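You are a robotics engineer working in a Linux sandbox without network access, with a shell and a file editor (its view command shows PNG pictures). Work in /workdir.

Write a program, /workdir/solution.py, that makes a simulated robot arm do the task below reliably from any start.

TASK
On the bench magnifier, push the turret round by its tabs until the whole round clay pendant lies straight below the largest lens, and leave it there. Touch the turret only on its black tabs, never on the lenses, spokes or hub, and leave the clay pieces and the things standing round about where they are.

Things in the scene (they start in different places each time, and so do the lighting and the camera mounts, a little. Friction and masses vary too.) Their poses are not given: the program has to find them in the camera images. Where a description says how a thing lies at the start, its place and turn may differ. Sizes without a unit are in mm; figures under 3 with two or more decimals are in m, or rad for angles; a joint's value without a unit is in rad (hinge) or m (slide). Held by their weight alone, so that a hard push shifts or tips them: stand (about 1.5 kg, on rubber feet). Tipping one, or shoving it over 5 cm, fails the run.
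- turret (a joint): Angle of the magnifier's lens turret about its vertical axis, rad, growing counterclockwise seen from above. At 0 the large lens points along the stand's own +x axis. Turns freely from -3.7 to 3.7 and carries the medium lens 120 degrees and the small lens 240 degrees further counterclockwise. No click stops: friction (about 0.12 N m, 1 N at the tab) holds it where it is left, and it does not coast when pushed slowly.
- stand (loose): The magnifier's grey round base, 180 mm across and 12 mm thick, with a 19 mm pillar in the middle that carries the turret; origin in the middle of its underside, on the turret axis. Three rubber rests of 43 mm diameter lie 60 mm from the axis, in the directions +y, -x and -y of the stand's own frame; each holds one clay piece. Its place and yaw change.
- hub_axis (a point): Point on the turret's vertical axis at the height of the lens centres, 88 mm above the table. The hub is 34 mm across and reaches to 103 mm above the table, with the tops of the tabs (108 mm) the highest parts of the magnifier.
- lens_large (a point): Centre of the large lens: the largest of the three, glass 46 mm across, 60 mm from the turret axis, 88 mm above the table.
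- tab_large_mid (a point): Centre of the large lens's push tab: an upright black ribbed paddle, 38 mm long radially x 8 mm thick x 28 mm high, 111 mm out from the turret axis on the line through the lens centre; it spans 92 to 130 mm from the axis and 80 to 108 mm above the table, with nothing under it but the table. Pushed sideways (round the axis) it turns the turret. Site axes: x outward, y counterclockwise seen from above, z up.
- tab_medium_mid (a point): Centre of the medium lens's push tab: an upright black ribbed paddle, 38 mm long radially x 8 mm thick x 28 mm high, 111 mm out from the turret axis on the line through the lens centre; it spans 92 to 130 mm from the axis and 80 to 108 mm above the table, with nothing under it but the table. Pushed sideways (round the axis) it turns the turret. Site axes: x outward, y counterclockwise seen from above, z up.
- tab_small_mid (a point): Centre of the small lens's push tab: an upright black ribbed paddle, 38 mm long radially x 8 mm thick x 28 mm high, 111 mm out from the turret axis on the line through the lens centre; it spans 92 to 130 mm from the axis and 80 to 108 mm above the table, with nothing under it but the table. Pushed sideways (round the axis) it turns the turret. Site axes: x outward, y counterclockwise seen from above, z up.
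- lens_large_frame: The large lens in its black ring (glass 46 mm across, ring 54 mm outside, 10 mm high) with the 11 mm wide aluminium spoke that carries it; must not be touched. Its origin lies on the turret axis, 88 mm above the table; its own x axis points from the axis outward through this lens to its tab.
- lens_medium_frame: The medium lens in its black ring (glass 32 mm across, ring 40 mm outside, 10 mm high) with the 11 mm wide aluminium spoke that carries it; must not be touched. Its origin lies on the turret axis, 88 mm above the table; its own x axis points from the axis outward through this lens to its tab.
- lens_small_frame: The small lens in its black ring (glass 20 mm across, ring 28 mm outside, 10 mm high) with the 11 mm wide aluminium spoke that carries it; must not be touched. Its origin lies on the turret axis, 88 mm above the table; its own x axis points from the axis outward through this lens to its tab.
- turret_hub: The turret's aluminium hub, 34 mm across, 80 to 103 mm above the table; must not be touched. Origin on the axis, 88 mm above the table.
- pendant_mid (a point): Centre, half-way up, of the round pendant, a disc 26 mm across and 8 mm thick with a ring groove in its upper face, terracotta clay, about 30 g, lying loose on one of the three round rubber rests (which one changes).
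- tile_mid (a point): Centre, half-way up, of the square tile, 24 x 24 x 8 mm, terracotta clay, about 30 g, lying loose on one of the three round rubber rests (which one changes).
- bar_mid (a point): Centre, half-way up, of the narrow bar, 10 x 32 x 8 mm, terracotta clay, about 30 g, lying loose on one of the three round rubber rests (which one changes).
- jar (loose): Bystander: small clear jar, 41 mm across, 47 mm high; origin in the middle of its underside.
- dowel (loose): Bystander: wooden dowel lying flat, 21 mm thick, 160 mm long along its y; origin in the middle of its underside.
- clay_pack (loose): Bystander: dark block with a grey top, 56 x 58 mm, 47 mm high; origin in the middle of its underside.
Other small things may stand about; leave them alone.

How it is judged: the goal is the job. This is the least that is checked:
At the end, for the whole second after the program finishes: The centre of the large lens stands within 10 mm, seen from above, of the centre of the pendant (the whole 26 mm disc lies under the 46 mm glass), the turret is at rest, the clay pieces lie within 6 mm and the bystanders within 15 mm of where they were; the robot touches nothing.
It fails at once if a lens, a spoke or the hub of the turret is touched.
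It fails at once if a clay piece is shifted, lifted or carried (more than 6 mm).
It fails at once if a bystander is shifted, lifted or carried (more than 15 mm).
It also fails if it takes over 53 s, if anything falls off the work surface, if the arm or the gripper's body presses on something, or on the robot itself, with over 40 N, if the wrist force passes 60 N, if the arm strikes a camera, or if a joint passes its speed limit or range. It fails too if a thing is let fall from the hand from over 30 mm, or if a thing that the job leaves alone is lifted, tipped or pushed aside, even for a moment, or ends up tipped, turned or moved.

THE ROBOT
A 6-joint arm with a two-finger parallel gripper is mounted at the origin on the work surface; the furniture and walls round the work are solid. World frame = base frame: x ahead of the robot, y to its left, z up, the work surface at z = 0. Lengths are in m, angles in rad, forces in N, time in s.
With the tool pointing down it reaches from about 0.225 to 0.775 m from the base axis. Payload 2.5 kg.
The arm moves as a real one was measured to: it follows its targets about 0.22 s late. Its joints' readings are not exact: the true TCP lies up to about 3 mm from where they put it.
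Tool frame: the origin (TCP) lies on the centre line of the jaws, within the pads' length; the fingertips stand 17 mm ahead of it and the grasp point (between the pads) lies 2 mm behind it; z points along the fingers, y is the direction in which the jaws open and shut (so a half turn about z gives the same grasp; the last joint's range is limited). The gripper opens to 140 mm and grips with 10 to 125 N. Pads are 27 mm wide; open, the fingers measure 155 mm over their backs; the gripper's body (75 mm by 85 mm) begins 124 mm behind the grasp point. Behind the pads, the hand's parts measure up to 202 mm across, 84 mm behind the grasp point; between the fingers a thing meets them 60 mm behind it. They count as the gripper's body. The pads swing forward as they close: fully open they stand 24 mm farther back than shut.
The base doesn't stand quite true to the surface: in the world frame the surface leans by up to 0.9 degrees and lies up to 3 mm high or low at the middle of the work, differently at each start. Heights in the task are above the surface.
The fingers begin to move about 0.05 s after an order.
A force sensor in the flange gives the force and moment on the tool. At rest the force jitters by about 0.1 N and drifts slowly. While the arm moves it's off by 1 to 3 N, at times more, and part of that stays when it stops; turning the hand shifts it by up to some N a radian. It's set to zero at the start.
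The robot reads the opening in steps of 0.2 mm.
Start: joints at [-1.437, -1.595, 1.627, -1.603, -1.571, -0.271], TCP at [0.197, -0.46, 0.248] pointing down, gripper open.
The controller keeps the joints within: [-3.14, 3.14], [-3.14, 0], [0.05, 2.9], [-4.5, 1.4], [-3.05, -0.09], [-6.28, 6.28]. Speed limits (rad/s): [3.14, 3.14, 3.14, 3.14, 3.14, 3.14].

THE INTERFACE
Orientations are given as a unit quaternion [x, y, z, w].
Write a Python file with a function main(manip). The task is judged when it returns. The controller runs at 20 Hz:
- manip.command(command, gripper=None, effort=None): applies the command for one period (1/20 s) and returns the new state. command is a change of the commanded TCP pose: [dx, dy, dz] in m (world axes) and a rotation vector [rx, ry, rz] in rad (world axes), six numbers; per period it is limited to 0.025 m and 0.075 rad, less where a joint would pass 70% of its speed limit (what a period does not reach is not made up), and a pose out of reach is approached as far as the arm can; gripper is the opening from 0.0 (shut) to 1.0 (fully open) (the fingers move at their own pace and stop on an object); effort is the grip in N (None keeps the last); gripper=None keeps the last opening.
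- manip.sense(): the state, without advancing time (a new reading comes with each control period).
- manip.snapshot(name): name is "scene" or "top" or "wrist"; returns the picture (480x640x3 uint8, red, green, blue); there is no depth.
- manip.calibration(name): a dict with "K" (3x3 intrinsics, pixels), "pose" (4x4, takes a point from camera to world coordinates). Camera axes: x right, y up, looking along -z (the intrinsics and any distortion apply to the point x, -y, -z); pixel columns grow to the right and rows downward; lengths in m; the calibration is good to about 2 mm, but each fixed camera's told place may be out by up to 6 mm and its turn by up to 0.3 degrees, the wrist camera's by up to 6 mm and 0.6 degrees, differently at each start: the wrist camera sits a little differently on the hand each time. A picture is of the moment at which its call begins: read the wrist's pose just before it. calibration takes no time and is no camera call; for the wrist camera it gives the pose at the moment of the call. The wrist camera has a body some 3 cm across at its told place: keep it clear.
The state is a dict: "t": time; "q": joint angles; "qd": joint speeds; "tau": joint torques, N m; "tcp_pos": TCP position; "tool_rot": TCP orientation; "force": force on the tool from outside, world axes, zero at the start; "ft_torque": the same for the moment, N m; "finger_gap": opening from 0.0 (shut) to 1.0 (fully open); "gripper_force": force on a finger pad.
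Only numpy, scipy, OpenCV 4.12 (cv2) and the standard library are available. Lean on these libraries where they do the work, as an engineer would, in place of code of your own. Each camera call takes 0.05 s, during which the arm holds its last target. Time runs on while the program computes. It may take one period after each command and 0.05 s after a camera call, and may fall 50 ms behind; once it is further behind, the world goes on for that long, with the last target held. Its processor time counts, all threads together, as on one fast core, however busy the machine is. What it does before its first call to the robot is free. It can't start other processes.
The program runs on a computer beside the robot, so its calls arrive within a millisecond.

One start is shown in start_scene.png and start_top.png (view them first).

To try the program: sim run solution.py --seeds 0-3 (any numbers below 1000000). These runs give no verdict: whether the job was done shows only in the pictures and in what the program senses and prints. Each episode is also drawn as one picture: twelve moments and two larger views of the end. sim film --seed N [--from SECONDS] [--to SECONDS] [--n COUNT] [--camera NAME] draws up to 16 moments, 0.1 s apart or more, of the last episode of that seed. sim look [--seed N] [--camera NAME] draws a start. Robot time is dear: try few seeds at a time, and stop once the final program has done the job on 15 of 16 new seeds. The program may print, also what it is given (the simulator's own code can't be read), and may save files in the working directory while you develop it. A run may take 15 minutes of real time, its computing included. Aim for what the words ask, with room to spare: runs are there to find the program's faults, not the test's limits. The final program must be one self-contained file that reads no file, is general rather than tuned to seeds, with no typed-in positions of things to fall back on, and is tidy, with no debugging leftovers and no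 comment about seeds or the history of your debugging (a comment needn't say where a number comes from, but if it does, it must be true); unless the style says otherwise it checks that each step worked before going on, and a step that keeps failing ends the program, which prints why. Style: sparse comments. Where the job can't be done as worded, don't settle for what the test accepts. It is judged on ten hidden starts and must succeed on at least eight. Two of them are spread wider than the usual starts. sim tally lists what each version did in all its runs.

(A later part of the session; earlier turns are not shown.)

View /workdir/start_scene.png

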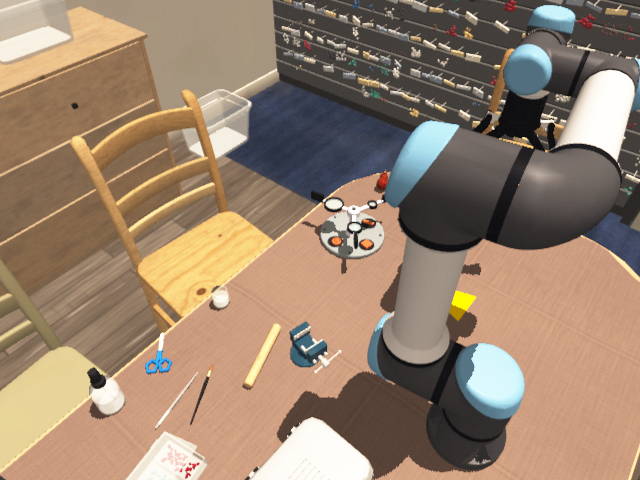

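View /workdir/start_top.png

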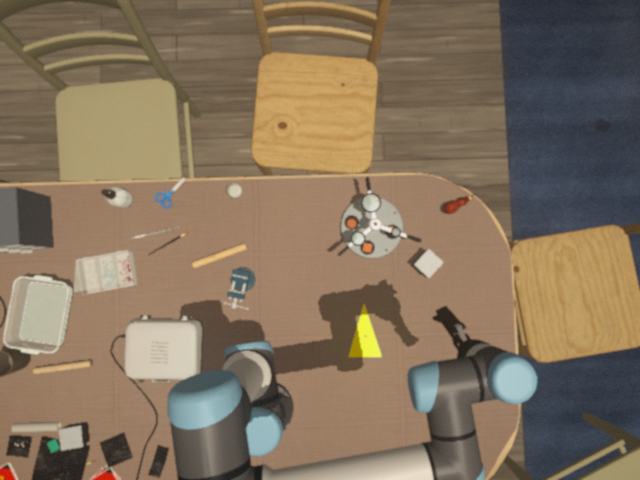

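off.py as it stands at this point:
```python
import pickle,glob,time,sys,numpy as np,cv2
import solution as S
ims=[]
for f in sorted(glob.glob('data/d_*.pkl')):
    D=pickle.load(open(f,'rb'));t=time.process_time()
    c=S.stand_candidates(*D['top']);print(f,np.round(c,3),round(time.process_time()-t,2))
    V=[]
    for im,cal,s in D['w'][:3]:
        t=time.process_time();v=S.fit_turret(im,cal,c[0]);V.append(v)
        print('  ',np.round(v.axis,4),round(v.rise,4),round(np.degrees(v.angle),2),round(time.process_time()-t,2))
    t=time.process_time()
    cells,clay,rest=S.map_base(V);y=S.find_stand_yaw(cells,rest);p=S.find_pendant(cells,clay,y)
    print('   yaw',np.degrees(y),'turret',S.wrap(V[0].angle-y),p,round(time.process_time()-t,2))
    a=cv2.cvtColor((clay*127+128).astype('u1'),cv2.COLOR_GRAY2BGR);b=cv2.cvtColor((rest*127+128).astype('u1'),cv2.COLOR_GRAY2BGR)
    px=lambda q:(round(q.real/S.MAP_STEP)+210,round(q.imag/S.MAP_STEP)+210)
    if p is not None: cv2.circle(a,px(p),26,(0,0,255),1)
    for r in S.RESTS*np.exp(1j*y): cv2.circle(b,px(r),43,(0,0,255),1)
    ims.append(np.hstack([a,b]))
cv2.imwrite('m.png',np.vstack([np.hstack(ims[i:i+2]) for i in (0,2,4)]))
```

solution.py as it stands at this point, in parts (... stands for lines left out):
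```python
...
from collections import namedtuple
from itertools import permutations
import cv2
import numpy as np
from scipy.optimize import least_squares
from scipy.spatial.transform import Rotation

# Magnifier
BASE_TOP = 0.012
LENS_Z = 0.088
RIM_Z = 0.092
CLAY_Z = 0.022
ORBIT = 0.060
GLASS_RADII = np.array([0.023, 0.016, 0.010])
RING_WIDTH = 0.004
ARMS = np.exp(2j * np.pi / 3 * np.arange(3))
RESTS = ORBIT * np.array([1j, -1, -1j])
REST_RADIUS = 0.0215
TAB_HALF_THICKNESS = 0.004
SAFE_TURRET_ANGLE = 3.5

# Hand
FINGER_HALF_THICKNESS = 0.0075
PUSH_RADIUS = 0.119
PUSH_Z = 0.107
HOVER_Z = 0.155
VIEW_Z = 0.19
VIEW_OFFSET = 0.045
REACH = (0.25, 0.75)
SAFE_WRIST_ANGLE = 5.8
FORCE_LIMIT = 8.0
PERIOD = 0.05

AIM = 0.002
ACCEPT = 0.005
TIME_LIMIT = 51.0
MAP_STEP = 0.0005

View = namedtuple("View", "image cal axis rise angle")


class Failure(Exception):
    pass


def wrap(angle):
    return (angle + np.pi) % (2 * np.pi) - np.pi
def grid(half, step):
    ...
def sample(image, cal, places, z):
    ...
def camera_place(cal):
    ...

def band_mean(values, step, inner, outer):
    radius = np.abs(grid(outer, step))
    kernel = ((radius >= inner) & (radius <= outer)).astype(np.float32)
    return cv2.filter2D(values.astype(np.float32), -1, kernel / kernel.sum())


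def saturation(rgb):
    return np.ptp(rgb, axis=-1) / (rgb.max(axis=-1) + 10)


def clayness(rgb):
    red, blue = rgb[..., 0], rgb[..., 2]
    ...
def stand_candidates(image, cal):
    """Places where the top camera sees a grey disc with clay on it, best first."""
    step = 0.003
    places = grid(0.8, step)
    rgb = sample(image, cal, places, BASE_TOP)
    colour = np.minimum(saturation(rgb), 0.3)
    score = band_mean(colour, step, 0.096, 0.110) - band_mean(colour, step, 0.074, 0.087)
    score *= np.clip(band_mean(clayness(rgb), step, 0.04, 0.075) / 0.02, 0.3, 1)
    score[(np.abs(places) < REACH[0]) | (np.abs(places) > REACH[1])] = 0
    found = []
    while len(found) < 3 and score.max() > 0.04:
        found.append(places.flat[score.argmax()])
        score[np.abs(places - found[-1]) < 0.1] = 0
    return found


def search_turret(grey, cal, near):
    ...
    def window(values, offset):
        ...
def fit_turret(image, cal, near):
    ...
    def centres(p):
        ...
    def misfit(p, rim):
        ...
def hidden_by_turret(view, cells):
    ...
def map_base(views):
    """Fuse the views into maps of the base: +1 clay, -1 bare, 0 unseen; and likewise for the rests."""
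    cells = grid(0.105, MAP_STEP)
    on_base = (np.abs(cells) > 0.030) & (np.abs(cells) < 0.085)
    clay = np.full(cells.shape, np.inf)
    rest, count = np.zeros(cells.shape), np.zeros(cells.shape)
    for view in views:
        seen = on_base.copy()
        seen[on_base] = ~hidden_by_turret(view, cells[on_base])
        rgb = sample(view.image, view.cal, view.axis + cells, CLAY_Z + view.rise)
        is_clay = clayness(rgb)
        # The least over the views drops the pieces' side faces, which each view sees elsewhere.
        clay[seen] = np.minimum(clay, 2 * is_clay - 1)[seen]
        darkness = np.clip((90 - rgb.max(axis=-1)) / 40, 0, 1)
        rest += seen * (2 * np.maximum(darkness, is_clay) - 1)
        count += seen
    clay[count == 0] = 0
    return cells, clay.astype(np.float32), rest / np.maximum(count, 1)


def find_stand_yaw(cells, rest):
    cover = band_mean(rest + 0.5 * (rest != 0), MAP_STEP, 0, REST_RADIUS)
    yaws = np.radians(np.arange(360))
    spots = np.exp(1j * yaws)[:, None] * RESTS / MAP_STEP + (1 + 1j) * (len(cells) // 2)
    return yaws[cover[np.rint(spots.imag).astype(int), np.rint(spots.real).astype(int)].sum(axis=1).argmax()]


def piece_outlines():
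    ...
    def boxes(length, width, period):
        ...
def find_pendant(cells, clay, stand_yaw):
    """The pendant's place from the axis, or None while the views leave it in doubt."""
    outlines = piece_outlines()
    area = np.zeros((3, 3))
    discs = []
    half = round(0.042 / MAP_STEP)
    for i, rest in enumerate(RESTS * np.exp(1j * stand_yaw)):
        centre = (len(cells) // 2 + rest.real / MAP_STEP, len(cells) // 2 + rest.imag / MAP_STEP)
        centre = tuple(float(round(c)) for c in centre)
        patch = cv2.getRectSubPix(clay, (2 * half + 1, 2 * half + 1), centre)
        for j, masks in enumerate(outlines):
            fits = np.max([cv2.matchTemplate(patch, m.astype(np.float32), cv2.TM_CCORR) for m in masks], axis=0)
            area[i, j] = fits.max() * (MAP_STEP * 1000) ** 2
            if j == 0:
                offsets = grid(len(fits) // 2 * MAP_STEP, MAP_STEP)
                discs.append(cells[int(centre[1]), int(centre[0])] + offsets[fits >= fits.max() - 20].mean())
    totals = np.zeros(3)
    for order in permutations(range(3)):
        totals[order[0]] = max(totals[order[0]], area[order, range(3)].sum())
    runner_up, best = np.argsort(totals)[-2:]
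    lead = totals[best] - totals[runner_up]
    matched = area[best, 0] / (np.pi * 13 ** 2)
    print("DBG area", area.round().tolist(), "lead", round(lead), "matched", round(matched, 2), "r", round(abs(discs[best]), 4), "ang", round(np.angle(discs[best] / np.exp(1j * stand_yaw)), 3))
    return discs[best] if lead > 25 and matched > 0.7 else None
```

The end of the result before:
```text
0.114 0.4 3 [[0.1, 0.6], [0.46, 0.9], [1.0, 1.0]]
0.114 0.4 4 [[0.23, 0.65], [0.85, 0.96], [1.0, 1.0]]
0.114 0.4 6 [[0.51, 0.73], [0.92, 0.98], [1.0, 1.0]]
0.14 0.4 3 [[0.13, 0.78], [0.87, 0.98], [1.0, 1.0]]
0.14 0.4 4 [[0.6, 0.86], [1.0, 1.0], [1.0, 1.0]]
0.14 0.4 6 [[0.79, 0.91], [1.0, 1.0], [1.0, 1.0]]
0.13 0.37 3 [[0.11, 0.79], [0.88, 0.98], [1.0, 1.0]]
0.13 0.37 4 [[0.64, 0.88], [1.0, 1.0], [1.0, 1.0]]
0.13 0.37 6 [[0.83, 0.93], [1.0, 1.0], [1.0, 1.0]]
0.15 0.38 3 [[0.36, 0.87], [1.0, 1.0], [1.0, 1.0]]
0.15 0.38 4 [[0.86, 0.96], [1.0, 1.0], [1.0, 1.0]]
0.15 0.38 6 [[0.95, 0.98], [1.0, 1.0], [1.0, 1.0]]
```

```bash
cd /workdir; python3 - <<'E'
s=open('solution.py').read()
s=s.replace("VIEW_OFFSET = 0.045","VIEW_OFFSET = 0.066")
s=s.replace('''    """Fuse the views into maps of the base: +1 clay, -1 bare, 0 unseen; and likewise for the rests."""''','''    """Fuse the views into maps of the clay and of the rests: positive there, negative not, 0 unseen."""''')
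s=s.replace("(2 * np.maximum(darkness, is_clay) - 1)","(np.maximum(darkness, is_clay) - 0.25)").replace("rest + 0.5 * (rest != 0)","rest")
s+='''

def fit_turning_offset(yaws, values):
    """Split readings into a fixed part and a part that turns with the hand."""
    basis = np.column_stack([np.ones(len(yaws)), np.exp(1j * np.array(yaws))])
    return np.linalg.lstsq(basis, np.array(values), rcond=None)[0]


class Arm:
    """Moves the hand, always pointing down; poses are (place, z, yaw), with yaw unwrapped."""

    def __init__(self, manip):
        self.manip = manip
        self.state = manip.sense()
        self.pose = self.measured_pose()
        self.force_offset = 0j

    def measured_pose(self):
        x, y, z = self.state["tcp_pos"]
        tool_x = Rotation.from_quat(self.state["tool_rot"]).apply([1, 0, 0])
        return complex(x, y), z, np.arctan2(tool_x[1], tool_x[0])

    def force(self):
        fx, fy, fz = self.state["force"]
        level = complex(fx, fy) - self.force_offset * np.exp(1j * self.measured_pose()[2])
        return np.array([level.real, level.imag, fz])

    def follow(self, path, duration, gripper=None, guarded=False, settle=0.5):
        """Run along path(0..1); if guarded, stop and return False on meeting a firm obstacle."""
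        steps = int(np.ceil(max(duration, 0.4) / PERIOD))
        unloaded = self.force()
        peak = 0
        for k in range(1, steps + round(settle / PERIOD) + 1):
            u = min(k / steps, 1)
            self.step(path(u * u * (3 - 2 * u)), gripper)
            peak = max(peak, np.linalg.norm(self.force() - unloaded))
            if guarded and np.linalg.norm(self.force() - unloaded) > FORCE_LIMIT:
                place, z, yaw = self.measured_pose()
                self.step((place, z, self.pose[2] + wrap(yaw - self.pose[2])))
                return False
        place, z, yaw = self.measured_pose()
        if guarded: print("DBG peak", round(peak, 1), "t", round(self.state["t"], 1), "err", round(abs(place - self.pose[0]), 4))
        if np.hypot(abs(place - self.pose[0]), z - self.pose[1]) > 0.004 or abs(wrap(yaw - self.pose[2])) > 0.04:
            raise Failure("the arm did not reach its target")
        return True

    def step(self, pose, gripper=None):
        shift, lift, turn = (new - old for new, old in zip(pose, self.pose))
        self.state = self.manip.command([shift.real, shift.imag, lift, 0, 0, turn], gripper=gripper)
        self.pose = pose

    def move(self, place, z, yaw, speed=0.2, **options):
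        start, goal = self.pose, (place, z, yaw)
        duration = max(np.hypot(abs(place - start[0]), z - start[1]) / speed, abs(yaw - start[2]) / 0.9)
        return self.follow(lambda u: tuple(a + u * (b - a) for a, b in zip(start, goal)), duration, **options)

    def nearest_yaw(self, direction, turn):
        """The yaw along a direction, either way round, that leaves the wrist room for a turn."""
        yaws = direction + np.pi * np.arange(-5, 6)
        wrist = self.state["q"][5] - (yaws - self.pose[2])
        free = np.maximum(np.abs(wrist), np.abs(wrist - turn)) < SAFE_WRIST_ANGLE
        return min(yaws[free], key=lambda yaw: abs(yaw - self.pose[2]))


def look(arm, axis, yaw):
    """See the turret at a slant, so that its lenses uncover what lies below them."""
    arm.move(axis + VIEW_OFFSET * np.exp(1j * yaw), VIEW_Z, yaw, gripper=1.0)
    cal = arm.manip.calibration("wrist")
    image = arm.manip.snapshot("wrist")
    view = fit_turret(image, cal, axis)
    LOG.append((image, cal, arm.state, axis))
    if view: print("DBG view", round(yaw, 2), np.round(view.axis, 4), round(view.rise, 4), round(np.degrees(view.angle), 2), "t", round(arm.state["t"], 1))
    return view


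def find_magnifier(arm):
    cal = arm.manip.calibration("top")
    image = arm.manip.snapshot("top")
    LOG.append((image, cal))
    for place in stand_candidates(image, cal):
        for yaw in arm.pose[2], arm.pose[2] - 0.5:
            view = look(arm, place, yaw)
            if view:
                return view
    raise Failure("the magnifier was not found")


def survey(arm):
    """Look from all round until the pendant is certain."""
    views = [find_magnifier(arm)]
    yaws, forces = [arm.pose[2]], [complex(*arm.state["force"][:2])]
    for yaw in yaws[0] + np.radians([120, 240, 180, 60, -60]):
        view = look(arm, views[0].axis, yaw)
        if view is None:
            continue
        views.append(view)
        yaws.append(yaw)
        forces.append(complex(*arm.state["force"][:2]))
        if len(views) < 3:
            continue
        cells, clay, rest = map_base(views)
        stand_yaw = find_stand_yaw(cells, rest)
        pendant = find_pendant(cells, clay, stand_yaw)
        if pendant is not None:
            # The errors of the camera mount and of the force sensor's zero both turn with the hand.
            axis, camera_offset = fit_turning_offset(yaws, [v.axis for v in views])
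            arm.force_offset = fit_turning_offset(yaws, forces)[1]
            angle = np.angle(sum(np.exp(1j * v.angle) for v in views))
            return Survey(axis, camera_offset, stand_yaw, wrap(angle - stand_yaw), pendant)
    raise Failure("the pendant could not be made out")


def choose_goal(scene):
    """The nearest turret angle that covers the pendant and keeps off the end stops."""
    goals = wrap(np.angle(scene.pendant) - scene.stand_yaw) + 2 * np.pi * np.array([-1, 0, 1])
    return min(goals[np.abs(goals) < SAFE_TURRET_ANGLE], key=lambda goal: abs(goal - scene.turret))


def choose_stroke(axis, lens_direction, turn):
    """The direction of the tab that is easiest to reach, and as much of the turn as can be made with it."""
    tabs = lens_direction + np.angle(ARMS)
    for share in (1, 0.75, 0.5, 0.25):
        arcs = tabs[:, None] + np.linspace(-RUN_UP * np.sign(turn), share * turn, 30)
        distance = np.abs(axis + PUSH_RADIUS * np.exp(1j * arcs))
        room = np.minimum(distance - REACH[0], REACH[1] - distance).min(axis=1)
        if room.max() > 0:
            return tabs[room.argmax()], share * turn
    raise Failure("no tab is within reach")


def push(arm, axis, tab, turn):
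    """Lower the shut fingers beside a tab and sweep it round; False if they meet something firm."""
    side = np.sign(turn)
    contact = PUSH_RADIUS - 1j * side * (TAB_HALF_THICKNESS + FINGER_HALF_THICKNESS)
    yaw = arm.nearest_yaw(tab, turn)

    def beside_tab(angle, z):
        return axis + contact * np.exp(1j * (tab + angle)), z, yaw + angle

    start = -side * RUN_UP
    arm.move(*beside_tab(start, HOVER_Z), gripper=0.0)
    arm.await_shut()
    done = arm.move(*beside_tab(start, PUSH_Z), speed=0.05, guarded=True)
    if done:
        sweep = turn - start
        done = arm.follow(lambda u: beside_tab(start + u * sweep, PUSH_Z), 0.8 + abs(sweep) / 0.45, guarded=True)
        if DEBUG: LOG.append((arm.manip.snapshot("wrist"), arm.manip.calibration("wrist"), arm.state, None))
        arm.move(*beside_tab(arm.pose[2] - yaw - side * 0.06, PUSH_Z))
    arm.move(arm.pose[0], VIEW_Z, arm.pose[2])
    return done


def run(arm):
    scene = survey(arm)
    turret, goal = scene.turret, choose_goal(scene)
    print("DBG", scene, "goal", goal)
    blocked = 0
    for _ in range(5):
        if abs(goal - turret) * ORBIT < AIM:
            break
        tab, turn = choose_stroke(scene.axis, scene.stand_yaw + turret, goal - turret)
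        if arm.state["t"] + STROKE_OVERHEAD + abs(turn) / 0.45 > TIME_LIMIT:
            break
        blocked += not push(arm, scene.axis, tab, turn)
        if blocked == 2:
            raise Failure("the fingers keep meeting something firm")
        view = look(arm, scene.axis, arm.pose[2]) or look(arm, scene.axis, arm.pose[2] - 0.5 * np.sign(arm.pose[2]))
        if view is None:
            raise Failure("the turret was not seen after the push")
        moved = abs(view.axis - scene.camera_offset * np.exp(1j * arm.pose[2]) - scene.axis)
        if moved > 0.006:
            raise Failure("the stand has moved")
        halfway = turret + turn / 2
        turret = halfway + wrap(view.angle - scene.stand_yaw - halfway)
        print("DBG turn", round(turn, 3), "short by deg", round(np.degrees((goal - turret) * np.sign(turn)), 2), "moved", round(moved, 4))
    miss = abs(ORBIT * np.exp(1j * (scene.stand_yaw + turret)) - scene.pendant)
    if miss > ACCEPT:
        raise Failure(f"the large lens is still {miss * 1000:.1f} mm from the pendant")
    print(f"Done: the large lens stands {miss * 1000:.1f} mm from the pendant's centre.")


DEBUG = True
LOG = []


def main(manip):
    try:
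        run(Arm(manip))
    except Failure as failure:
        print(f"Stopped: {failure}.")
    if DEBUG:
        import pickle
        name = "data/r_%d.pkl" % (LOG[0][0].sum() % 100000)
        print("DBG", name)
        pickle.dump(LOG, open(name, "wb"))
'''
s=s.replace('''    def nearest_yaw(''','''    def await_shut(self):
        for _ in range(60):
            if self.state["finger_gap"] < 0.01:
                return
            self.step(self.pose)
        raise Failure("the fingers did not shut")

    def nearest_yaw(''')
s=s.replace('''rise angle")
''','''rise angle")
Survey = namedtuple("Survey", "axis camera_offset stand_yaw turret pendant")
''')
s=s.replace("PUSH_Z = 0.107\n","PUSH_Z = 0.107\nRUN_UP = 0.16\n").replace("TIME_LIMIT = 51.0\n","TIME_LIMIT = 52.0\nSTROKE_OVERHEAD = 10.0\n").replace("ACCEPT = 0.005","ACCEPT = 0.007")
open('solution.py','w').write(s)
E
sim run solution.py --seeds 0,3
```

```text
seed 0: ran (26.7 s, 0.2 s of it while the program computed)
  peaks (forces smoothed over 0.04 s; joint_speed as a share of its limit): {'wrist_N': 1.88, 'joint_speed': 0.45}
  printed:
    DBG view -1.17 (0.5285-0.135j) 0.006 23.46 t 2.9
    DBG view 0.93 (0.5304-0.1416j) 0.0057 23.46 t 5.8
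    DBG view 3.02 (0.5353-0.1367j) 0.0057 23.33 t 8.7
    DBG area [[475.0, 551.0, 253.0], [422.0, 364.0, 167.0], [-81.0, -66.0, 228.0]] lead 133 matched 0.79 r 0.0565 ang -2.817
    DBG Survey(axis=np.complex128(0.5314030404851119-0.13775820871229796j), camera_offset=np.complex128(-0.003706964171571654-0.0015210884369077568j), stand_yaw=np.float64(0.03490658503988659), turret=np.float64(0.37386923496227986), pendant=np.complex128(-0.05291666666666667-0.019916666666666666j)) goal 3.4666642593652006
    DBG peak 1.1 t 14.0 err 0.0
    DBG peak 3.0 t 22.6 err 0.0002
    DBG view 3.44 (0.5343-0.1353j) 0.0064 200.86 t 25.4
    DBG turn 3.093 short by deg -0.24 moved 0.0002
    Done: the large lens stands 3.5 mm from the pendant's centre.
    DBG data/r_26924.pkl
seed 3: ran (24.32 s, 0.17 s of it while the program computed)
  peaks (forces smoothed over 0.04 s; joint_speed as a share of its limit): {'wrist_N': 1.71, 'joint_speed': 0.46}
  printed:
    DBG view -1.17 (0.449-0.2016j) 0.0007 328.54 t 2.4
    DBG view 0.93 (0.4493-0.2025j) 0.0003 328.31 t 5.3
    DBG view 3.02 (0.4494-0.2017j) 0.0018 328.32 t 8.2
    DBG area [[528.0, 496.0, 247.0], [-14.0, -2.0, 262.0], [480.0, 545.0, 257.0]] lead 98 matched 1.0 r 0.0591 ang 1.598
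    DBG Survey(axis=np.complex128(0.44922395847058805-0.201936936915271j), camera_offset=np.complex128(-0.0002877679460896714-0.00023836781566939923j), stand_yaw=np.float64(6.213372137099813), turret=np.float64(-0.4818600853020989), pendant=np.complex128(0.0025+0.0590625j)) goal 1.5983067066043999
    DBG peak 1.1 t 13.3 err 0.0
    DBG peak 3.1 t 19.6 err 0.0002
    DBG view 2.52 (0.4497-0.2018j) 0.0012 87.88 t 23.0
    DBG turn 2.08 short by deg -0.31 moved 0.0001
    Done: the large lens stands 0.9 mm from the pendant's centre.
    DBG data/r_62165.pkl
seed 0 drawn, picture: /workdir/pics/film_9_0.png
seed 3 drawn, picture: /workdir/pics/film_9_3.png
2 run
```

View /workdir/pics/film_9_0.png

```bash
cd /workdir; python3 -c "
import cv2,numpy as np,pickle,glob
rows=[]
for f in ('data/r_26924.pkl','data/r_62165.pkl'):
    L=pickle.load(open(f,'rb'))
    rows.append(np.hstack([w[0][:,130:510,::-1] for w in L[1:]]))
cv2.imwrite('m.png',np.vstack(rows))
"
```

View /workdir/m.png

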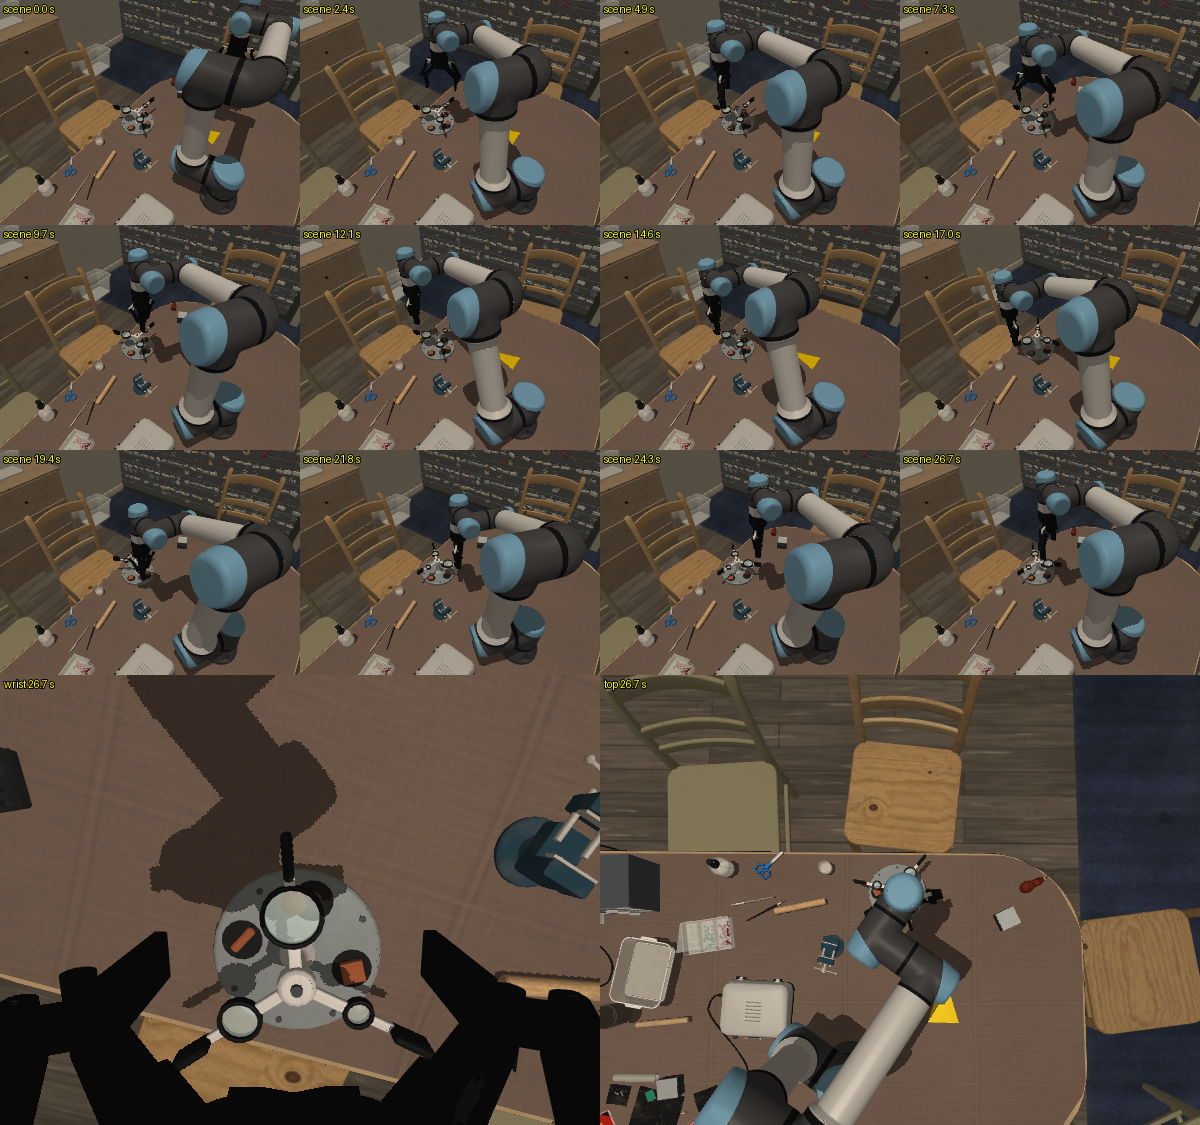

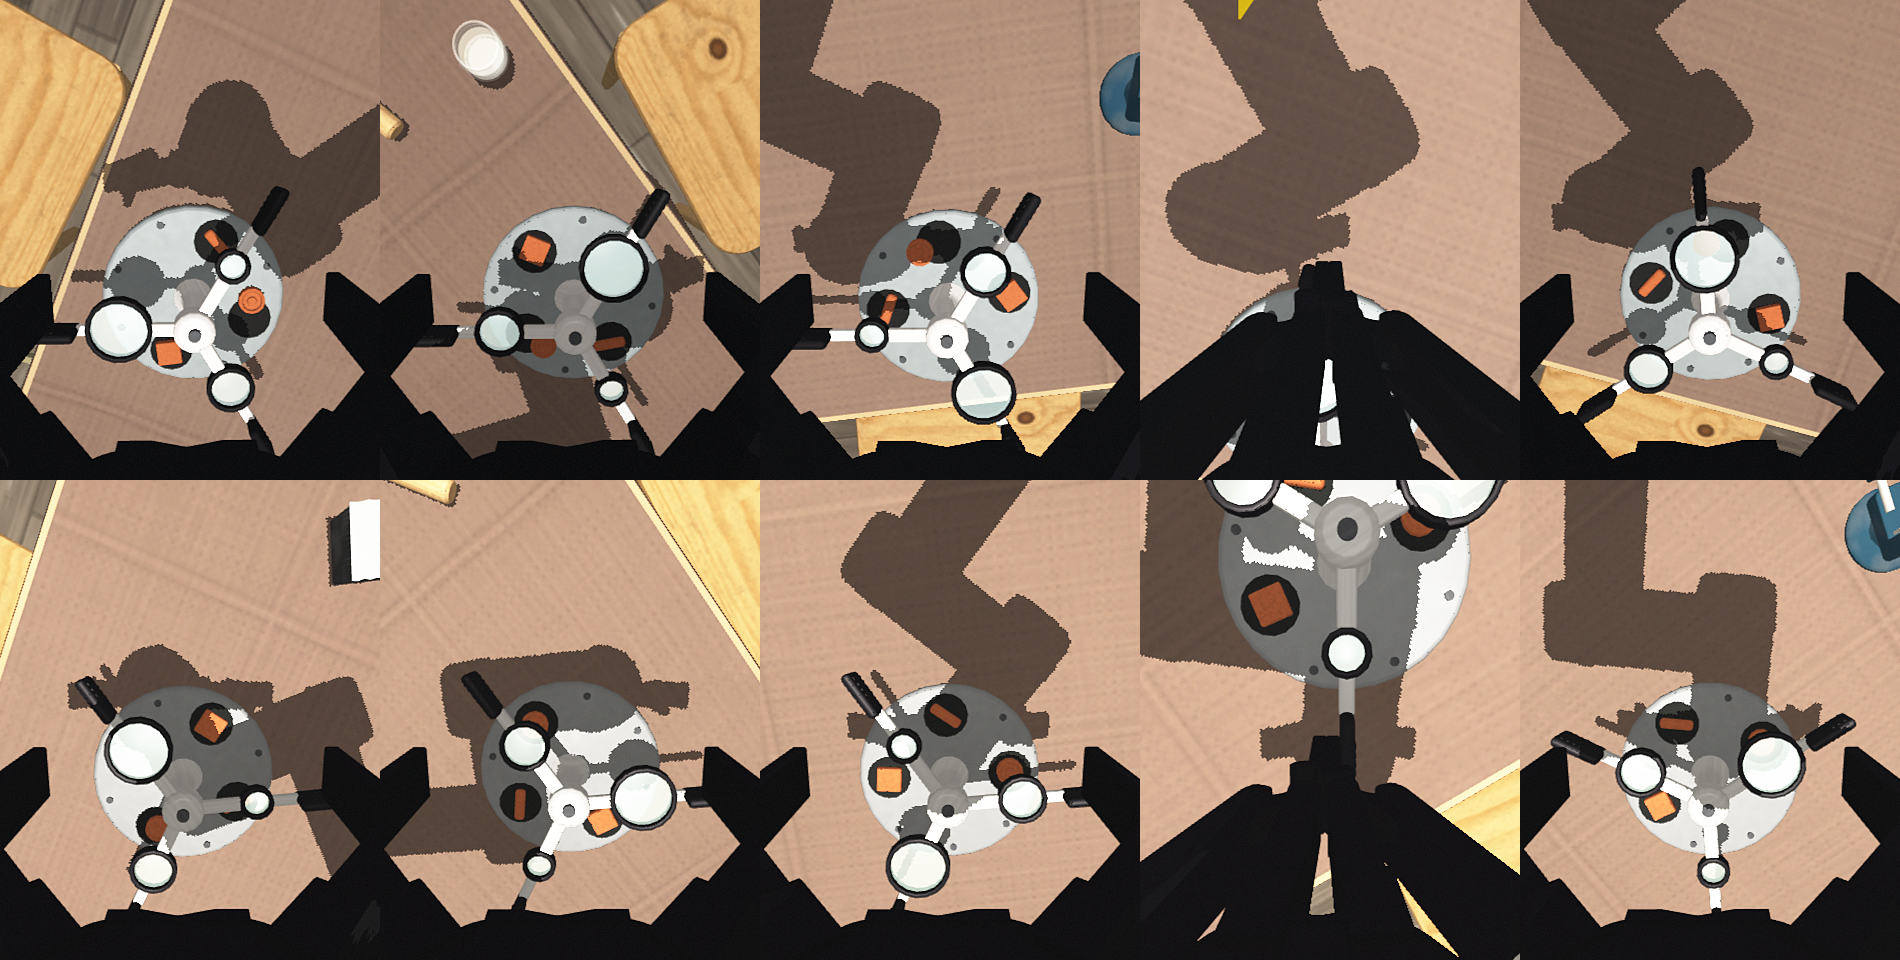

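```bash
cd /workdir; cat > reg.py <<'E'
import pickle,glob,numpy as np,cv2,solution as S
rows=[]
for f in sorted(glob.glob('data/r_*.pkl')):
    L=pickle.load(open(f,'rb'));V=[S.fit_turret(l[0],l[1],l[3]) for l in L[1:4]]
    row=[]
    for z in (0.020,0.022,0.024,0.026):
        cells=S.grid(0.085,0.0005)
        row.append(np.dstack([S.clayness(S.sample(v.image,v.cal,v.axis+cells,z+v.rise))*255*~S.hidden_by_turret(v,cells)+60*S.hidden_by_turret(v,cells) for v in V]))
    rows.append(np.hstack(row))
cv2.imwrite('m.png',np.vstack(rows).astype('u1'))
E
python3 reg.py
```

View /workdir/m.png

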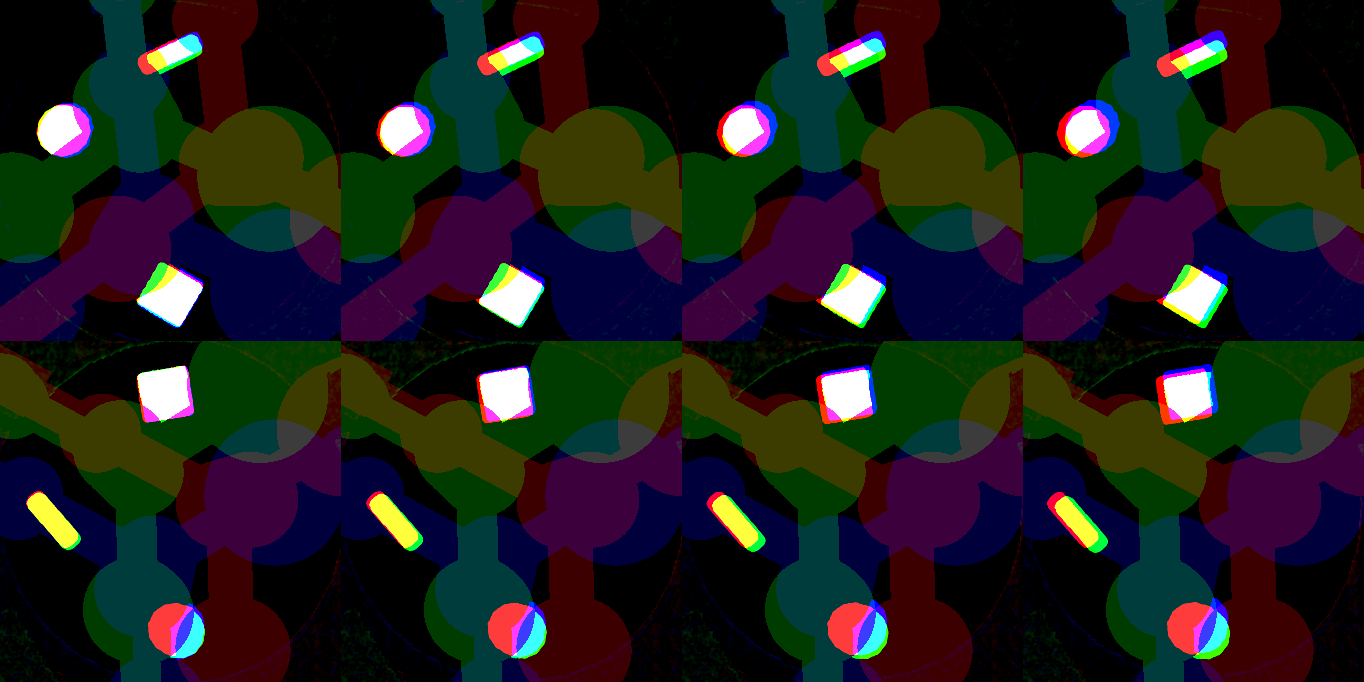

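```bash
cd /workdir; sed -i 's/^CLAY_Z = 0.022/CLAY_Z = 0.020/' solution.py; sim run solution.py --seeds 5-10 | sed 's/np.complex128//g;s/np.float64//g'
```

```text
seed 5: ran (18.66 s, 0.16 s of it while the program computed)
  peaks (forces smoothed over 0.04 s; joint_speed as a share of its limit): {'wrist_N': 1.58, 'joint_speed': 0.46}
  printed:
    DBG view -1.17 (0.4753-0.27j) -0.0029 323.11 t 2.3
    DBG view 0.93 (0.4795-0.263j) -0.0043 323.23 t 5.2
    DBG view 3.02 (0.4716-0.2627j) -0.0037 323.0 t 8.1
    DBG area [[45.0, 70.0, 310.0], [518.0, 575.0, 277.0], [505.0, 428.0, 190.0]] lead 135 matched 0.95 r 0.0625 ang -1.342
    DBG Survey(axis=(0.47546743337914515-0.265257917838496j), camera_offset=(0.004212580474121073-0.002012676935033363j), stand_yaw=(6.178465552059927), turret=(-0.5390338673120398), pendant=(0.00775-0.062000000000000006j)) goal -1.3417215771284763
    DBG peak 0.8 t 11.1 err 0.0
    DBG peak 2.0 t 14.5 err 0.0002
    DBG view 2.8 (0.4724-0.2619j) -0.0039 277.04 t 17.3
    DBG turn -0.803 short by deg -0.09 moved 0.0002
    Done: the large lens stands 2.5 mm from the pendant's centre.
    DBG data/r_19814.pkl
seed 6: ran (21.59 s, 0.19 s of it while the program computed)
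  peaks (forces smoothed over 0.04 s; joint_speed as a share of its limit): {'wrist_N': 1.54, 'joint_speed': 0.45}
  printed:
    DBG view -1.17 (0.5147-0.2112j) 0.0081 48.95 t 2.6
    DBG view 0.93 (0.5187-0.2131j) 0.0086 49.14 t 5.5
    DBG view 3.02 (0.519-0.2093j) 0.0073 49.08 t 8.4
    DBG area [[1.0, 25.0, 301.0], [516.0, 576.0, 290.0], [529.0, 485.0, 227.0]] lead 105 matched 1.0 r 0.0582 ang -1.558
    DBG Survey(axis=(0.5174551285349211-0.21117565435699612j), camera_offset=(-0.0010526555601654307-0.0022487908082891505j), stand_yaw=(0.2792526803190927), turret=(0.5769293274714906), pendant=(0.01675-0.05575j)) goal -1.5581808593067943
    DBG peak 2.1 t 11.0 err 0.0
    DBG peak 3.1 t 17.4 err 0.0002
    DBG view 0.88 (0.5185-0.2133j) 0.0086 287.58 t 20.2
    DBG turn -2.135 short by deg 0.86 moved 0.0001
    Done: the large lens stands 2.0 mm from the pendant's centre.
    DBG data/r_18911.pkl
seed 7: ran (22.26 s, 0.21 s of it while the program computed)
  peaks (forces smoothed over 0.04 s; joint_speed as a share of its limit): {'wrist_N': 1.68, 'joint_speed': 0.48}
  printed:
    DBG view -1.17 (0.5456-0.1324j) 0.0055 348.95 t 3.0
    DBG view 0.93 (0.5451-0.1347j) 0.0048 348.87 t 5.9
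    DBG view 3.02 (0.5473-0.1337j) 0.0056 348.65 t 8.8
    DBG area [[529.0, 471.0, 238.0], [509.0, 575.0, 276.0], [-3.0, 20.0, 301.0]] lead 124 matched 1.0 r 0.0598 ang 1.556
    DBG Survey(axis=(0.5459961703491847-0.13358214554540568j), camera_offset=(-0.0013473944203495078+4.468153341743498e-05j), stand_yaw=(0.05235987755982989), turret=(-0.24748296002708114), pendant=(-0.0022500000000000003+0.05975j)) goal 1.556075568434455
    DBG peak 0.9 t 12.4 err 0.0
    DBG peak 3.2 t 18.1 err 0.0002
    DBG view 3.64 (0.5469-0.1332j) 0.0064 92.41 t 20.9
    DBG turn 1.804 short by deg -0.25 moved 0.0003
    Done: the large lens stands 0.3 mm from the pendant's centre.
    DBG data/r_52127.pkl
seed 8: ran (23.26 s, 0.21 s of it while the program computed)
  peaks (forces smoothed over 0.04 s; joint_speed as a share of its limit): {'wrist_N': 1.61, 'joint_speed': 0.45}
  printed:
    DBG view -1.17 (0.5291-0.0597j) 0.0017 39.75 t 3.1
    DBG view 0.93 (0.5276-0.0625j) 0.0023 39.84 t 6.0
    DBG view 3.02 (0.5313-0.0629j) 0.0015 39.88 t 8.9
    DBG area [[510.0, 573.0, 274.0], [2.0, 23.0, 287.0], [526.0, 472.0, 218.0]] lead 117 matched 0.99 r 0.0588 ang -1.588
    DBG Survey(axis=(0.5293579054184125-0.0617028584613649j), camera_offset=(-0.0018971725196599008+0.0007906186103476989j), stand_yaw=(0.24434609527920614), turret=(0.4507445315592249), pendant=(0.013250000000000001-0.05725j)) goal -1.5877058190046411
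    DBG peak 1.1 t 12.4 err 0.0
    DBG peak 2.5 t 18.6 err 0.0002
    DBG view -0.24 (0.5275-0.0606j) 0.0016 283.06 t 21.9
    DBG turn -2.038 short by deg 0.02 moved 0.0002
    Done: the large lens stands 1.2 mm from the pendant's centre.
    DBG data/r_26680.pkl
seed 9: ran (27.56 s, 0.11 s of it while the program computed)
  peaks (forces smoothed over 0.04 s; joint_speed as a share of its limit): {'wrist_N': 1.91, 'joint_speed': 0.46}
  printed:
    DBG view -1.17 (0.4681-0.3349j) 0.0022 1.38 t 2.1
    DBG view 0.93 (0.4747-0.3341j) 0.0028 1.63 t 5.0
    DBG view 3.02 (0.4712-0.3294j) 0.0022 1.74 t 8.0
    DBG area [[460.0, 537.0, 255.0], [516.0, 439.0, 194.0], [-34.0, -23.0, 252.0]] lead 155 matched 0.97 r 0.0591 ang 3.12
    DBG Survey(axis=(0.4713408940049919-0.33280265738258574j), camera_offset=(0.0007083469458743683-0.0035243606405040997j), stand_yaw=(6.056292504420323), turret=(0.2545739260108517), pendant=(-0.05725+0.014499999999999999j)) goal 3.120426720826763
    DBG peak 1.7 t 14.8 err 0.0
    DBG peak 3.7 t 22.9 err 0.0002
    DBG view 1.79 (0.4746-0.3314j) 0.0023 166.27 t 26.2
    DBG turn 2.866 short by deg -0.48 moved 0.0001
    Done: the large lens stands 1.1 mm from the pendant's centre.
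    DBG data/r_27831.pkl
seed 10: ran (21.19 s, 0.14 s of it while the program computed)
  peaks (forces smoothed over 0.04 s; joint_speed as a share of its limit): {'wrist_N': 1.76, 'joint_speed': 0.48}
  printed:
    DBG view -1.17 (0.4843-0.3163j) -0.0008 314.84 t 2.2
    DBG view 0.93 (0.4776-0.3213j) -0.0012 315.12 t 5.2
    DBG view 3.02 (0.4859-0.325j) -0.0022 315.0 t 8.1
    DBG area [[518.0, 445.0, 208.0], [2.0, 25.0, 300.0], [511.0, 573.0, 285.0]] lead 134 matched 0.98 r 0.0605 ang 1.394
    DBG Survey(axis=(0.48260055409758873-0.3208739636905714j), camera_offset=(-0.003531916746472607+0.003628934662199642j), stand_yaw=(5.480333851262195), turret=(0.017184892586425526), pendant=(0.05025+0.03375j)) goal 1.394290472054947
    DBG peak 1.2 t 12.3 err 0.0
    DBG peak 2.9 t 17.0 err 0.0002
    DBG view 2.63 (0.4838-0.3258j) -0.0018 34.34 t 19.8
    DBG turn 1.377 short by deg -0.45 moved 0.0001
    Done: the large lens stands 0.7 mm from the pendant's centre.
    DBG data/r_10220.pkl
seed 5 drawn, picture: /workdir/pics/film_15_5.png
seed 6 drawn, picture: /workdir/pics/film_15_6.png
seed 7 drawn, picture: /workdir/pics/film_15_7.png
seed 8 drawn, picture: /workdir/pics/film_15_8.png
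seed 9 drawn, picture: /workdir/pics/film_15_9.png
seed 10 drawn, picture: /workdir/pics/film_15_10.png
6 run
```

```bash
cd /workdir; python3 - <<'E'
import re
s=open('solution.py').read()
s=s[:s.index('DEBUG = True')]+'''def main(manip):
    try:
        run(Arm(manip))
    except Failure as failure:
        print(f"Stopped: {failure}.")
'''
s=''.join(l for l in s.splitlines(True) if not re.search(r'DBG|LOG\.|DEBUG|peak = ',l))
s=s.replace("/ 0.45","/ PUSH_SPEED").replace("RUN_UP = 0.16\n","PUSH_SPEED = 0.45\nRUN_UP = 0.16\nBACK_OFF = 0.06\n").replace("side * 0.06","side * BACK_OFF")
s=s.replace("score[(np.abs(places) < REACH[0]) | (np.abs(places) > REACH[1])] = 0\n    found = []\n    while len(found) < 3 and score.max() > 0.04:",
"score[(places.real < 0.15) | (np.abs(places) < REACH[0]) | (np.abs(places) > REACH[1])] = 0\n    floor = max(0.02, 0.6 * score.max())\n    found = []\n    while len(found) < 3 and score.max() > floor:")
open('solution.py','w').write(s)
E
cat > stress.py <<'E'
import pickle,glob,numpy as np,cv2,solution as S
rng=np.random.default_rng(0)
def mk(g,blur=0,n=0,add=0):
    def f(im):
        x=im.astype('f4')*np.array(g,'f4')+add
        if blur:x=cv2.GaussianBlur(x,(0,0),blur)
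        return np.clip(x+rng.normal(0,n,x.shape),0,255).astype('u1')
    return f
T={'none':mk([1,1,1]),'warm':mk([1.08,1,.87]),'cold':mk([.9,1,1.1]),'dim':mk([.55]*3,0,3),'bright':mk([1.35]*3),'blur':mk([1]*3,1.2,5),'haze':mk([.85]*3,0,0,30)}
for name,t in T.items():
    out=[]
    for f in sorted(glob.glob('data/r_*.pkl')):
        L=pickle.load(open(f,'rb'))
        if name=='none': globals().setdefault('ref',{})
        c=S.stand_candidates(t(L[0][0]),L[0][1])
        ok=[i for i,x in enumerate(c) if abs(x-L[1][3])<0.015]
        V=[S.fit_turret(t(l[0]),l[1],l[3]) for l in L[1:4]]
        if any(v is None for v in V): out.append((ok,len(c),'nofit'));continue
        cells,clay,rest=S.map_base(V);y=S.find_stand_yaw(cells,rest);p=S.find_pendant(cells,clay,y)
        if name=='none': ref[f]=p,y
        out.append((ok,len(c),None if p is None else round(float(abs(p-ref[f][0]))*1000,1),round(float(np.degrees(S.wrap(y-ref[f][1]))))))
    print(name,out)
L=pickle.load(open(f,'rb'));print('false fit', [S.fit_turret(L[1][0],L[1][1],L[1][3]+d) is not None for d in (0.02,0.03j,0.08,0.2,-0.2j)])
E
python3 stress.py
```

```text
none [([0], 1, 0.0, 0), ([0], 1, 0.0, 0), ([0], 1, 0.0, 0), ([0], 1, 0.0, 0), ([0], 1, 0.0, 0), ([0], 1, 0.0, 0), ([0], 1, 0.0, 0), ([0], 1, 0.0, 0)]
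warm [([0], 1, 0.1, 0), ([0], 1, 0.1, 0), ([0], 3, 0.3, 0), ([2], 3, 0.0, 0), ([0], 1, 0.3, 0), ([0], 1, 0.0, 0), ([0], 1, 0.3, 0), ([0], 1, 0.2, 0)]
cold [([], 3, 0.0, 0), ([], 1, 0.0, 0), ([0], 1, 0.3, 0), ([0], 1, 0.1, 0), ([], 1, 0.3, 0), ([], 0, 0.0, 0), ([], 2, 0.1, 0), ([], 0, 0.2, 0)]
dim [([0], 1, 0.1, 1), ([0], 1, 0.1, -2), ([0], 1, 0.0, 0), ([0], 1, 0.1, 0), ([0], 1, 0.0, 0), ([0], 1, 0.0, -1), ([0], 1, 0.1, 0), ([0], 1, 0.2, 0)]
bright [([0], 1, 0.3, 0), ([0], 1, 0.0, 0), ([0], 1, None, 0), ([0], 1, 0.0, 0), ([0], 1, 0.3, 0), ([0], 1, 0.0, 0), ([0], 1, 0.3, 0), ([0], 1, 0.0, 0)]
blur [([0], 1, 0.3, 0), ([0], 1, 0.2, -1), ([0], 1, 0.4, 0), ([0], 1, 0.4, 0), ([0], 1, 0.4, 0), ([0], 1, 0.3, -1), ([0], 1, 0.4, 0), ([0], 1, 0.2, -1)]
haze [([0], 1, 0.3, 0), ([0], 1, 0.1, -1), ([0], 1, 0.0, 1), ([0], 1, 0.1, 0), ([0], 1, 0.0, 0), ([0], 1, 0.0, 0), ([0], 1, 0.3, 0), ([0], 1, 0.2, 0)]
false fit [True, True, False, False, False]
```

```bash
cd /workdir; python3 - <<'E'
s=open('solution.py').read()
a=s.index('def saturation');b=s.index('    score[(places.real')
s=s[:a]+'''def warmth(rgb):
    """Red against blue; the colour of the light only adds a constant."""
    return np.log((rgb[..., 0] + 25) / (rgb[..., 2] + 25))


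def stand_candidates(image, cal):
    """Places where the top camera sees a grey disc with clay on it, best first."""
    step = 0.003
    places = grid(0.85, step)
    warm = cv2.blur(warmth(sample(image, cal, places, BASE_TOP)), (2, 2))

    def at(offset):
        return np.roll(warm, (-round(offset.imag / step), -round(offset.real / step)), axis=(0, 1))

    rays = np.exp(2j * np.pi * np.arange(24) / 24)
    score = sum(np.clip(at(0.099 * ray) - at(0.082 * ray), -0.15, 0.15) for ray in rays) / (0.15 * len(rays))
    warmest = cv2.dilate(warm, cv2.getStructuringElement(cv2.MORPH_ELLIPSE, (47, 47)))
    score *= np.clip((warmest - band_mean(warm, step, 0.076, 0.087)) / 0.6, 0.3, 1)
'''+s[b:]
s=s.replace("max(0.02, 0.6 * score.max())","max(0.25, 0.6 * score.max())")
s=s.replace("is_clay = clayness(rgb)\n","warm = warmth(rgb)\n        is_clay = np.clip((warm - np.median(warm[seen]) - 0.27) / 0.16, 0, 1)\n")
open('solution.py','w').write(s)
open('sdbg.py','w').write(s.replace("    found = []\n","    found = []\n    s2=score.copy();s2[np.abs(places-places.flat[score.argmax()])<0.1]=0;SC.append((round(float(score.max()),2),round(float(s2.max()),2)))\n").replace("    return discs[best] if","    LM.append((round(lead),round(float(matched),2)))\n    return discs[best] if")+"\nSC=[];LM=[]\n")
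E
sed -i 's/solution as S/sdbg as S/; s/^    print(name,out)/    print(name,out);print("   ",S.SC);print("   ",S.LM);S.SC.clear();S.LM.clear()/' stress.py; python3 stress.py; sed -i 's/solution as S/sdbg as S/' off.py; echo 'print(S.SC,S.LM)' >> off.py; python3 off.py | grep -v '^   ('
```

```text
none [([0], 1, 0.0, 0), ([0], 1, 0.0, 0), ([0], 1, 0.0, 0), ([0], 1, 0.0, 0), ([0], 1, 0.0, 0), ([0], 1, 0.0, 0), ([0], 1, 0.0, 0), ([0], 1, 0.0, 0)]
    [(0.97, 0.26), (0.99, 0.2), (1.0, 0.2), (1.0, 0.26), (1.0, 0.28), (1.0, 0.27), (1.0, 0.23), (0.97, 0.2)]
    [(135, 0.98), (94, 1.0), (135, 0.96), (123, 0.99), (142, 0.94), (156, 0.98), (117, 1.0), (94, 1.0)]
warm [([0], 1, 0.0, 0), ([0], 1, 0.2, 0), ([0], 1, 0.3, 0), ([0], 1, 0.0, 0), ([0], 1, 0.0, 0), ([0], 1, 0.0, 0), ([0], 1, 0.2, 0), ([0], 1, 0.0, 0)]
    [(0.97, 0.27), (0.99, 0.19), (1.0, 0.2), (1.0, 0.25), (1.0, 0.25), (1.0, 0.27), (1.0, 0.23), (0.98, 0.2)]
    [(135, 0.97), (99, 1.0), (134, 0.94), (128, 0.99), (145, 0.93), (156, 0.98), (124, 1.0), (100, 0.99)]
cold [([0], 1, 0.1, 0), ([0], 1, 0.2, 0), ([0], 1, 0.3, 0), ([0], 1, 0.0, 0), ([0], 1, 0.3, 0), ([0], 1, 0.0, 0), ([0], 1, 0.1, 0), ([0], 1, 0.2, 0)]
    [(0.97, 0.25), (0.99, 0.2), (1.0, 0.2), (1.0, 0.27), (1.0, 0.29), (1.0, 0.27), (1.0, 0.22), (0.97, 0.2)]
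    [(132, 0.98), (88, 1.0), (132, 0.95), (119, 0.99), (139, 0.94), (155, 0.98), (110, 1.0), (88, 1.0)]
dim [([0], 1, 0.1, 1), ([0], 1, 0.2, -2), ([0], 1, 0.3, 0), ([0], 1, 0.0, 0), ([0], 1, 0.0, 0), ([0], 1, 0.0, -1), ([0], 1, 0.2, 0), ([0], 1, 0.2, 0)]
    [(0.97, 0.23), (0.99, 0.18), (1.0, 0.21), (1.0, 0.25), (0.99, 0.24), (1.0, 0.31), (1.0, 0.23), (0.97, 0.24)]
    [(140, 0.96), (106, 1.0), (139, 0.94), (133, 0.98), (146, 0.92), (153, 0.97), (129, 0.99), (106, 0.99)]
bright [([0], 1, 0.3, 0), ([0], 1, 0.0, 0), ([0], 1, None, 0), ([0], 1, 0.1, 0), ([0], 1, 0.2, 0), ([0], 1, 0.0, 0), ([0], 1, 0.1, 0), ([0], 1, 0.0, 0)]
    [(0.98, 0.2), (0.99, 0.2), (1.0, 0.21), (0.99, 0.29), (1.0, 0.25), (1.0, 0.24), (1.0, 0.22), (0.97, 0.19)]
    [(131, 0.97), (95, 1.0), (109, 0.51), (111, 0.99), (136, 0.92), (152, 0.99), (111, 1.0), (90, 1.0)]
blur [([0], 1, 0.3, 0), ([0], 1, 0.2, -1), ([0], 1, 0.6, 0), ([0], 1, 0.2, 0), ([0], 1, 0.4, 0), ([0], 1, 0.1, -1), ([0], 1, 0.2, 0), ([0], 1, 0.3, -1)]
    [(0.98, 0.27), (0.99, 0.19), (1.0, 0.23), (0.99, 0.26), (1.0, 0.25), (1.0, 0.21), (1.0, 0.23), (0.98, 0.18)]
    [(100, 0.99), (52, 1.0), (118, 0.97), (89, 1.0), (108, 0.95), (99, 1.0), (69, 1.0), (63, 1.0)]
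haze [([0], 1, 0.3, 0), ([0], 1, 0.1, -1), ([0], 1, 0.2, 1), ([0], 1, 0.2, 0), ([0], 1, 0.0, 0), ([0], 1, 0.0, 0), ([0], 1, 0.1, 0), ([0], 1, 0.2, 0)]
    [(0.97, 0.19), (0.95, 0.18), (1.0, 0.19), (0.99, 0.23), (1.0, 0.22), (1.0, 0.27), (0.99, 0.18), (0.97, 0.16)]
    [(139, 0.95), (115, 0.99), (141, 0.93), (139, 0.98), (147, 0.9), (151, 0.96), (138, 0.99), (114, 0.98)]
false fit [True, True, False, False, False]
data/d_448_-207.pkl [0.45-0.204j] 0.21
   yaw 356.0 turret -0.4805507482218756 None 0.4
data/d_472_-264.pkl [0.474-0.267j] 0.2
   yaw 354.0 turret -0.5390753074198571 (0.008-0.062000000000000006j) 0.31
data/d_478_-87.pkl [0.483-0.084j] 0.15
   yaw 346.0 turret 0.123402548246343 (-0.0007500000000000007-0.0575j) 0.25
data/d_529_-174.pkl [0.537-0.177j] 0.19
   yaw 334.0 turret 0.11836109025699137 (0.02733333333333333+0.05433333333333333j) 0.31
data/d_532_-129.pkl [0.54-0.126j] 0.17
   yaw 6.000000000000001 turret -0.23391830210291964 (-0.061000000000000006-0.0045000000000000005j) 0.29
data/d_535_-135.pkl [0.54-0.135j] 0.17
   yaw 2.0 turret 0.3730875747814961 (-0.053-0.019500000000000003j) 0.32
[(0.97, 0.2), (1.0, 0.2), (1.0, 0.29), (0.99, 0.29), (1.0, 0.23), (1.0, 0.28)] [(93, 0.32), (139, 0.98), (146, 0.96), (134, 1.0), (131, 1.0), (148, 0.93)]
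```

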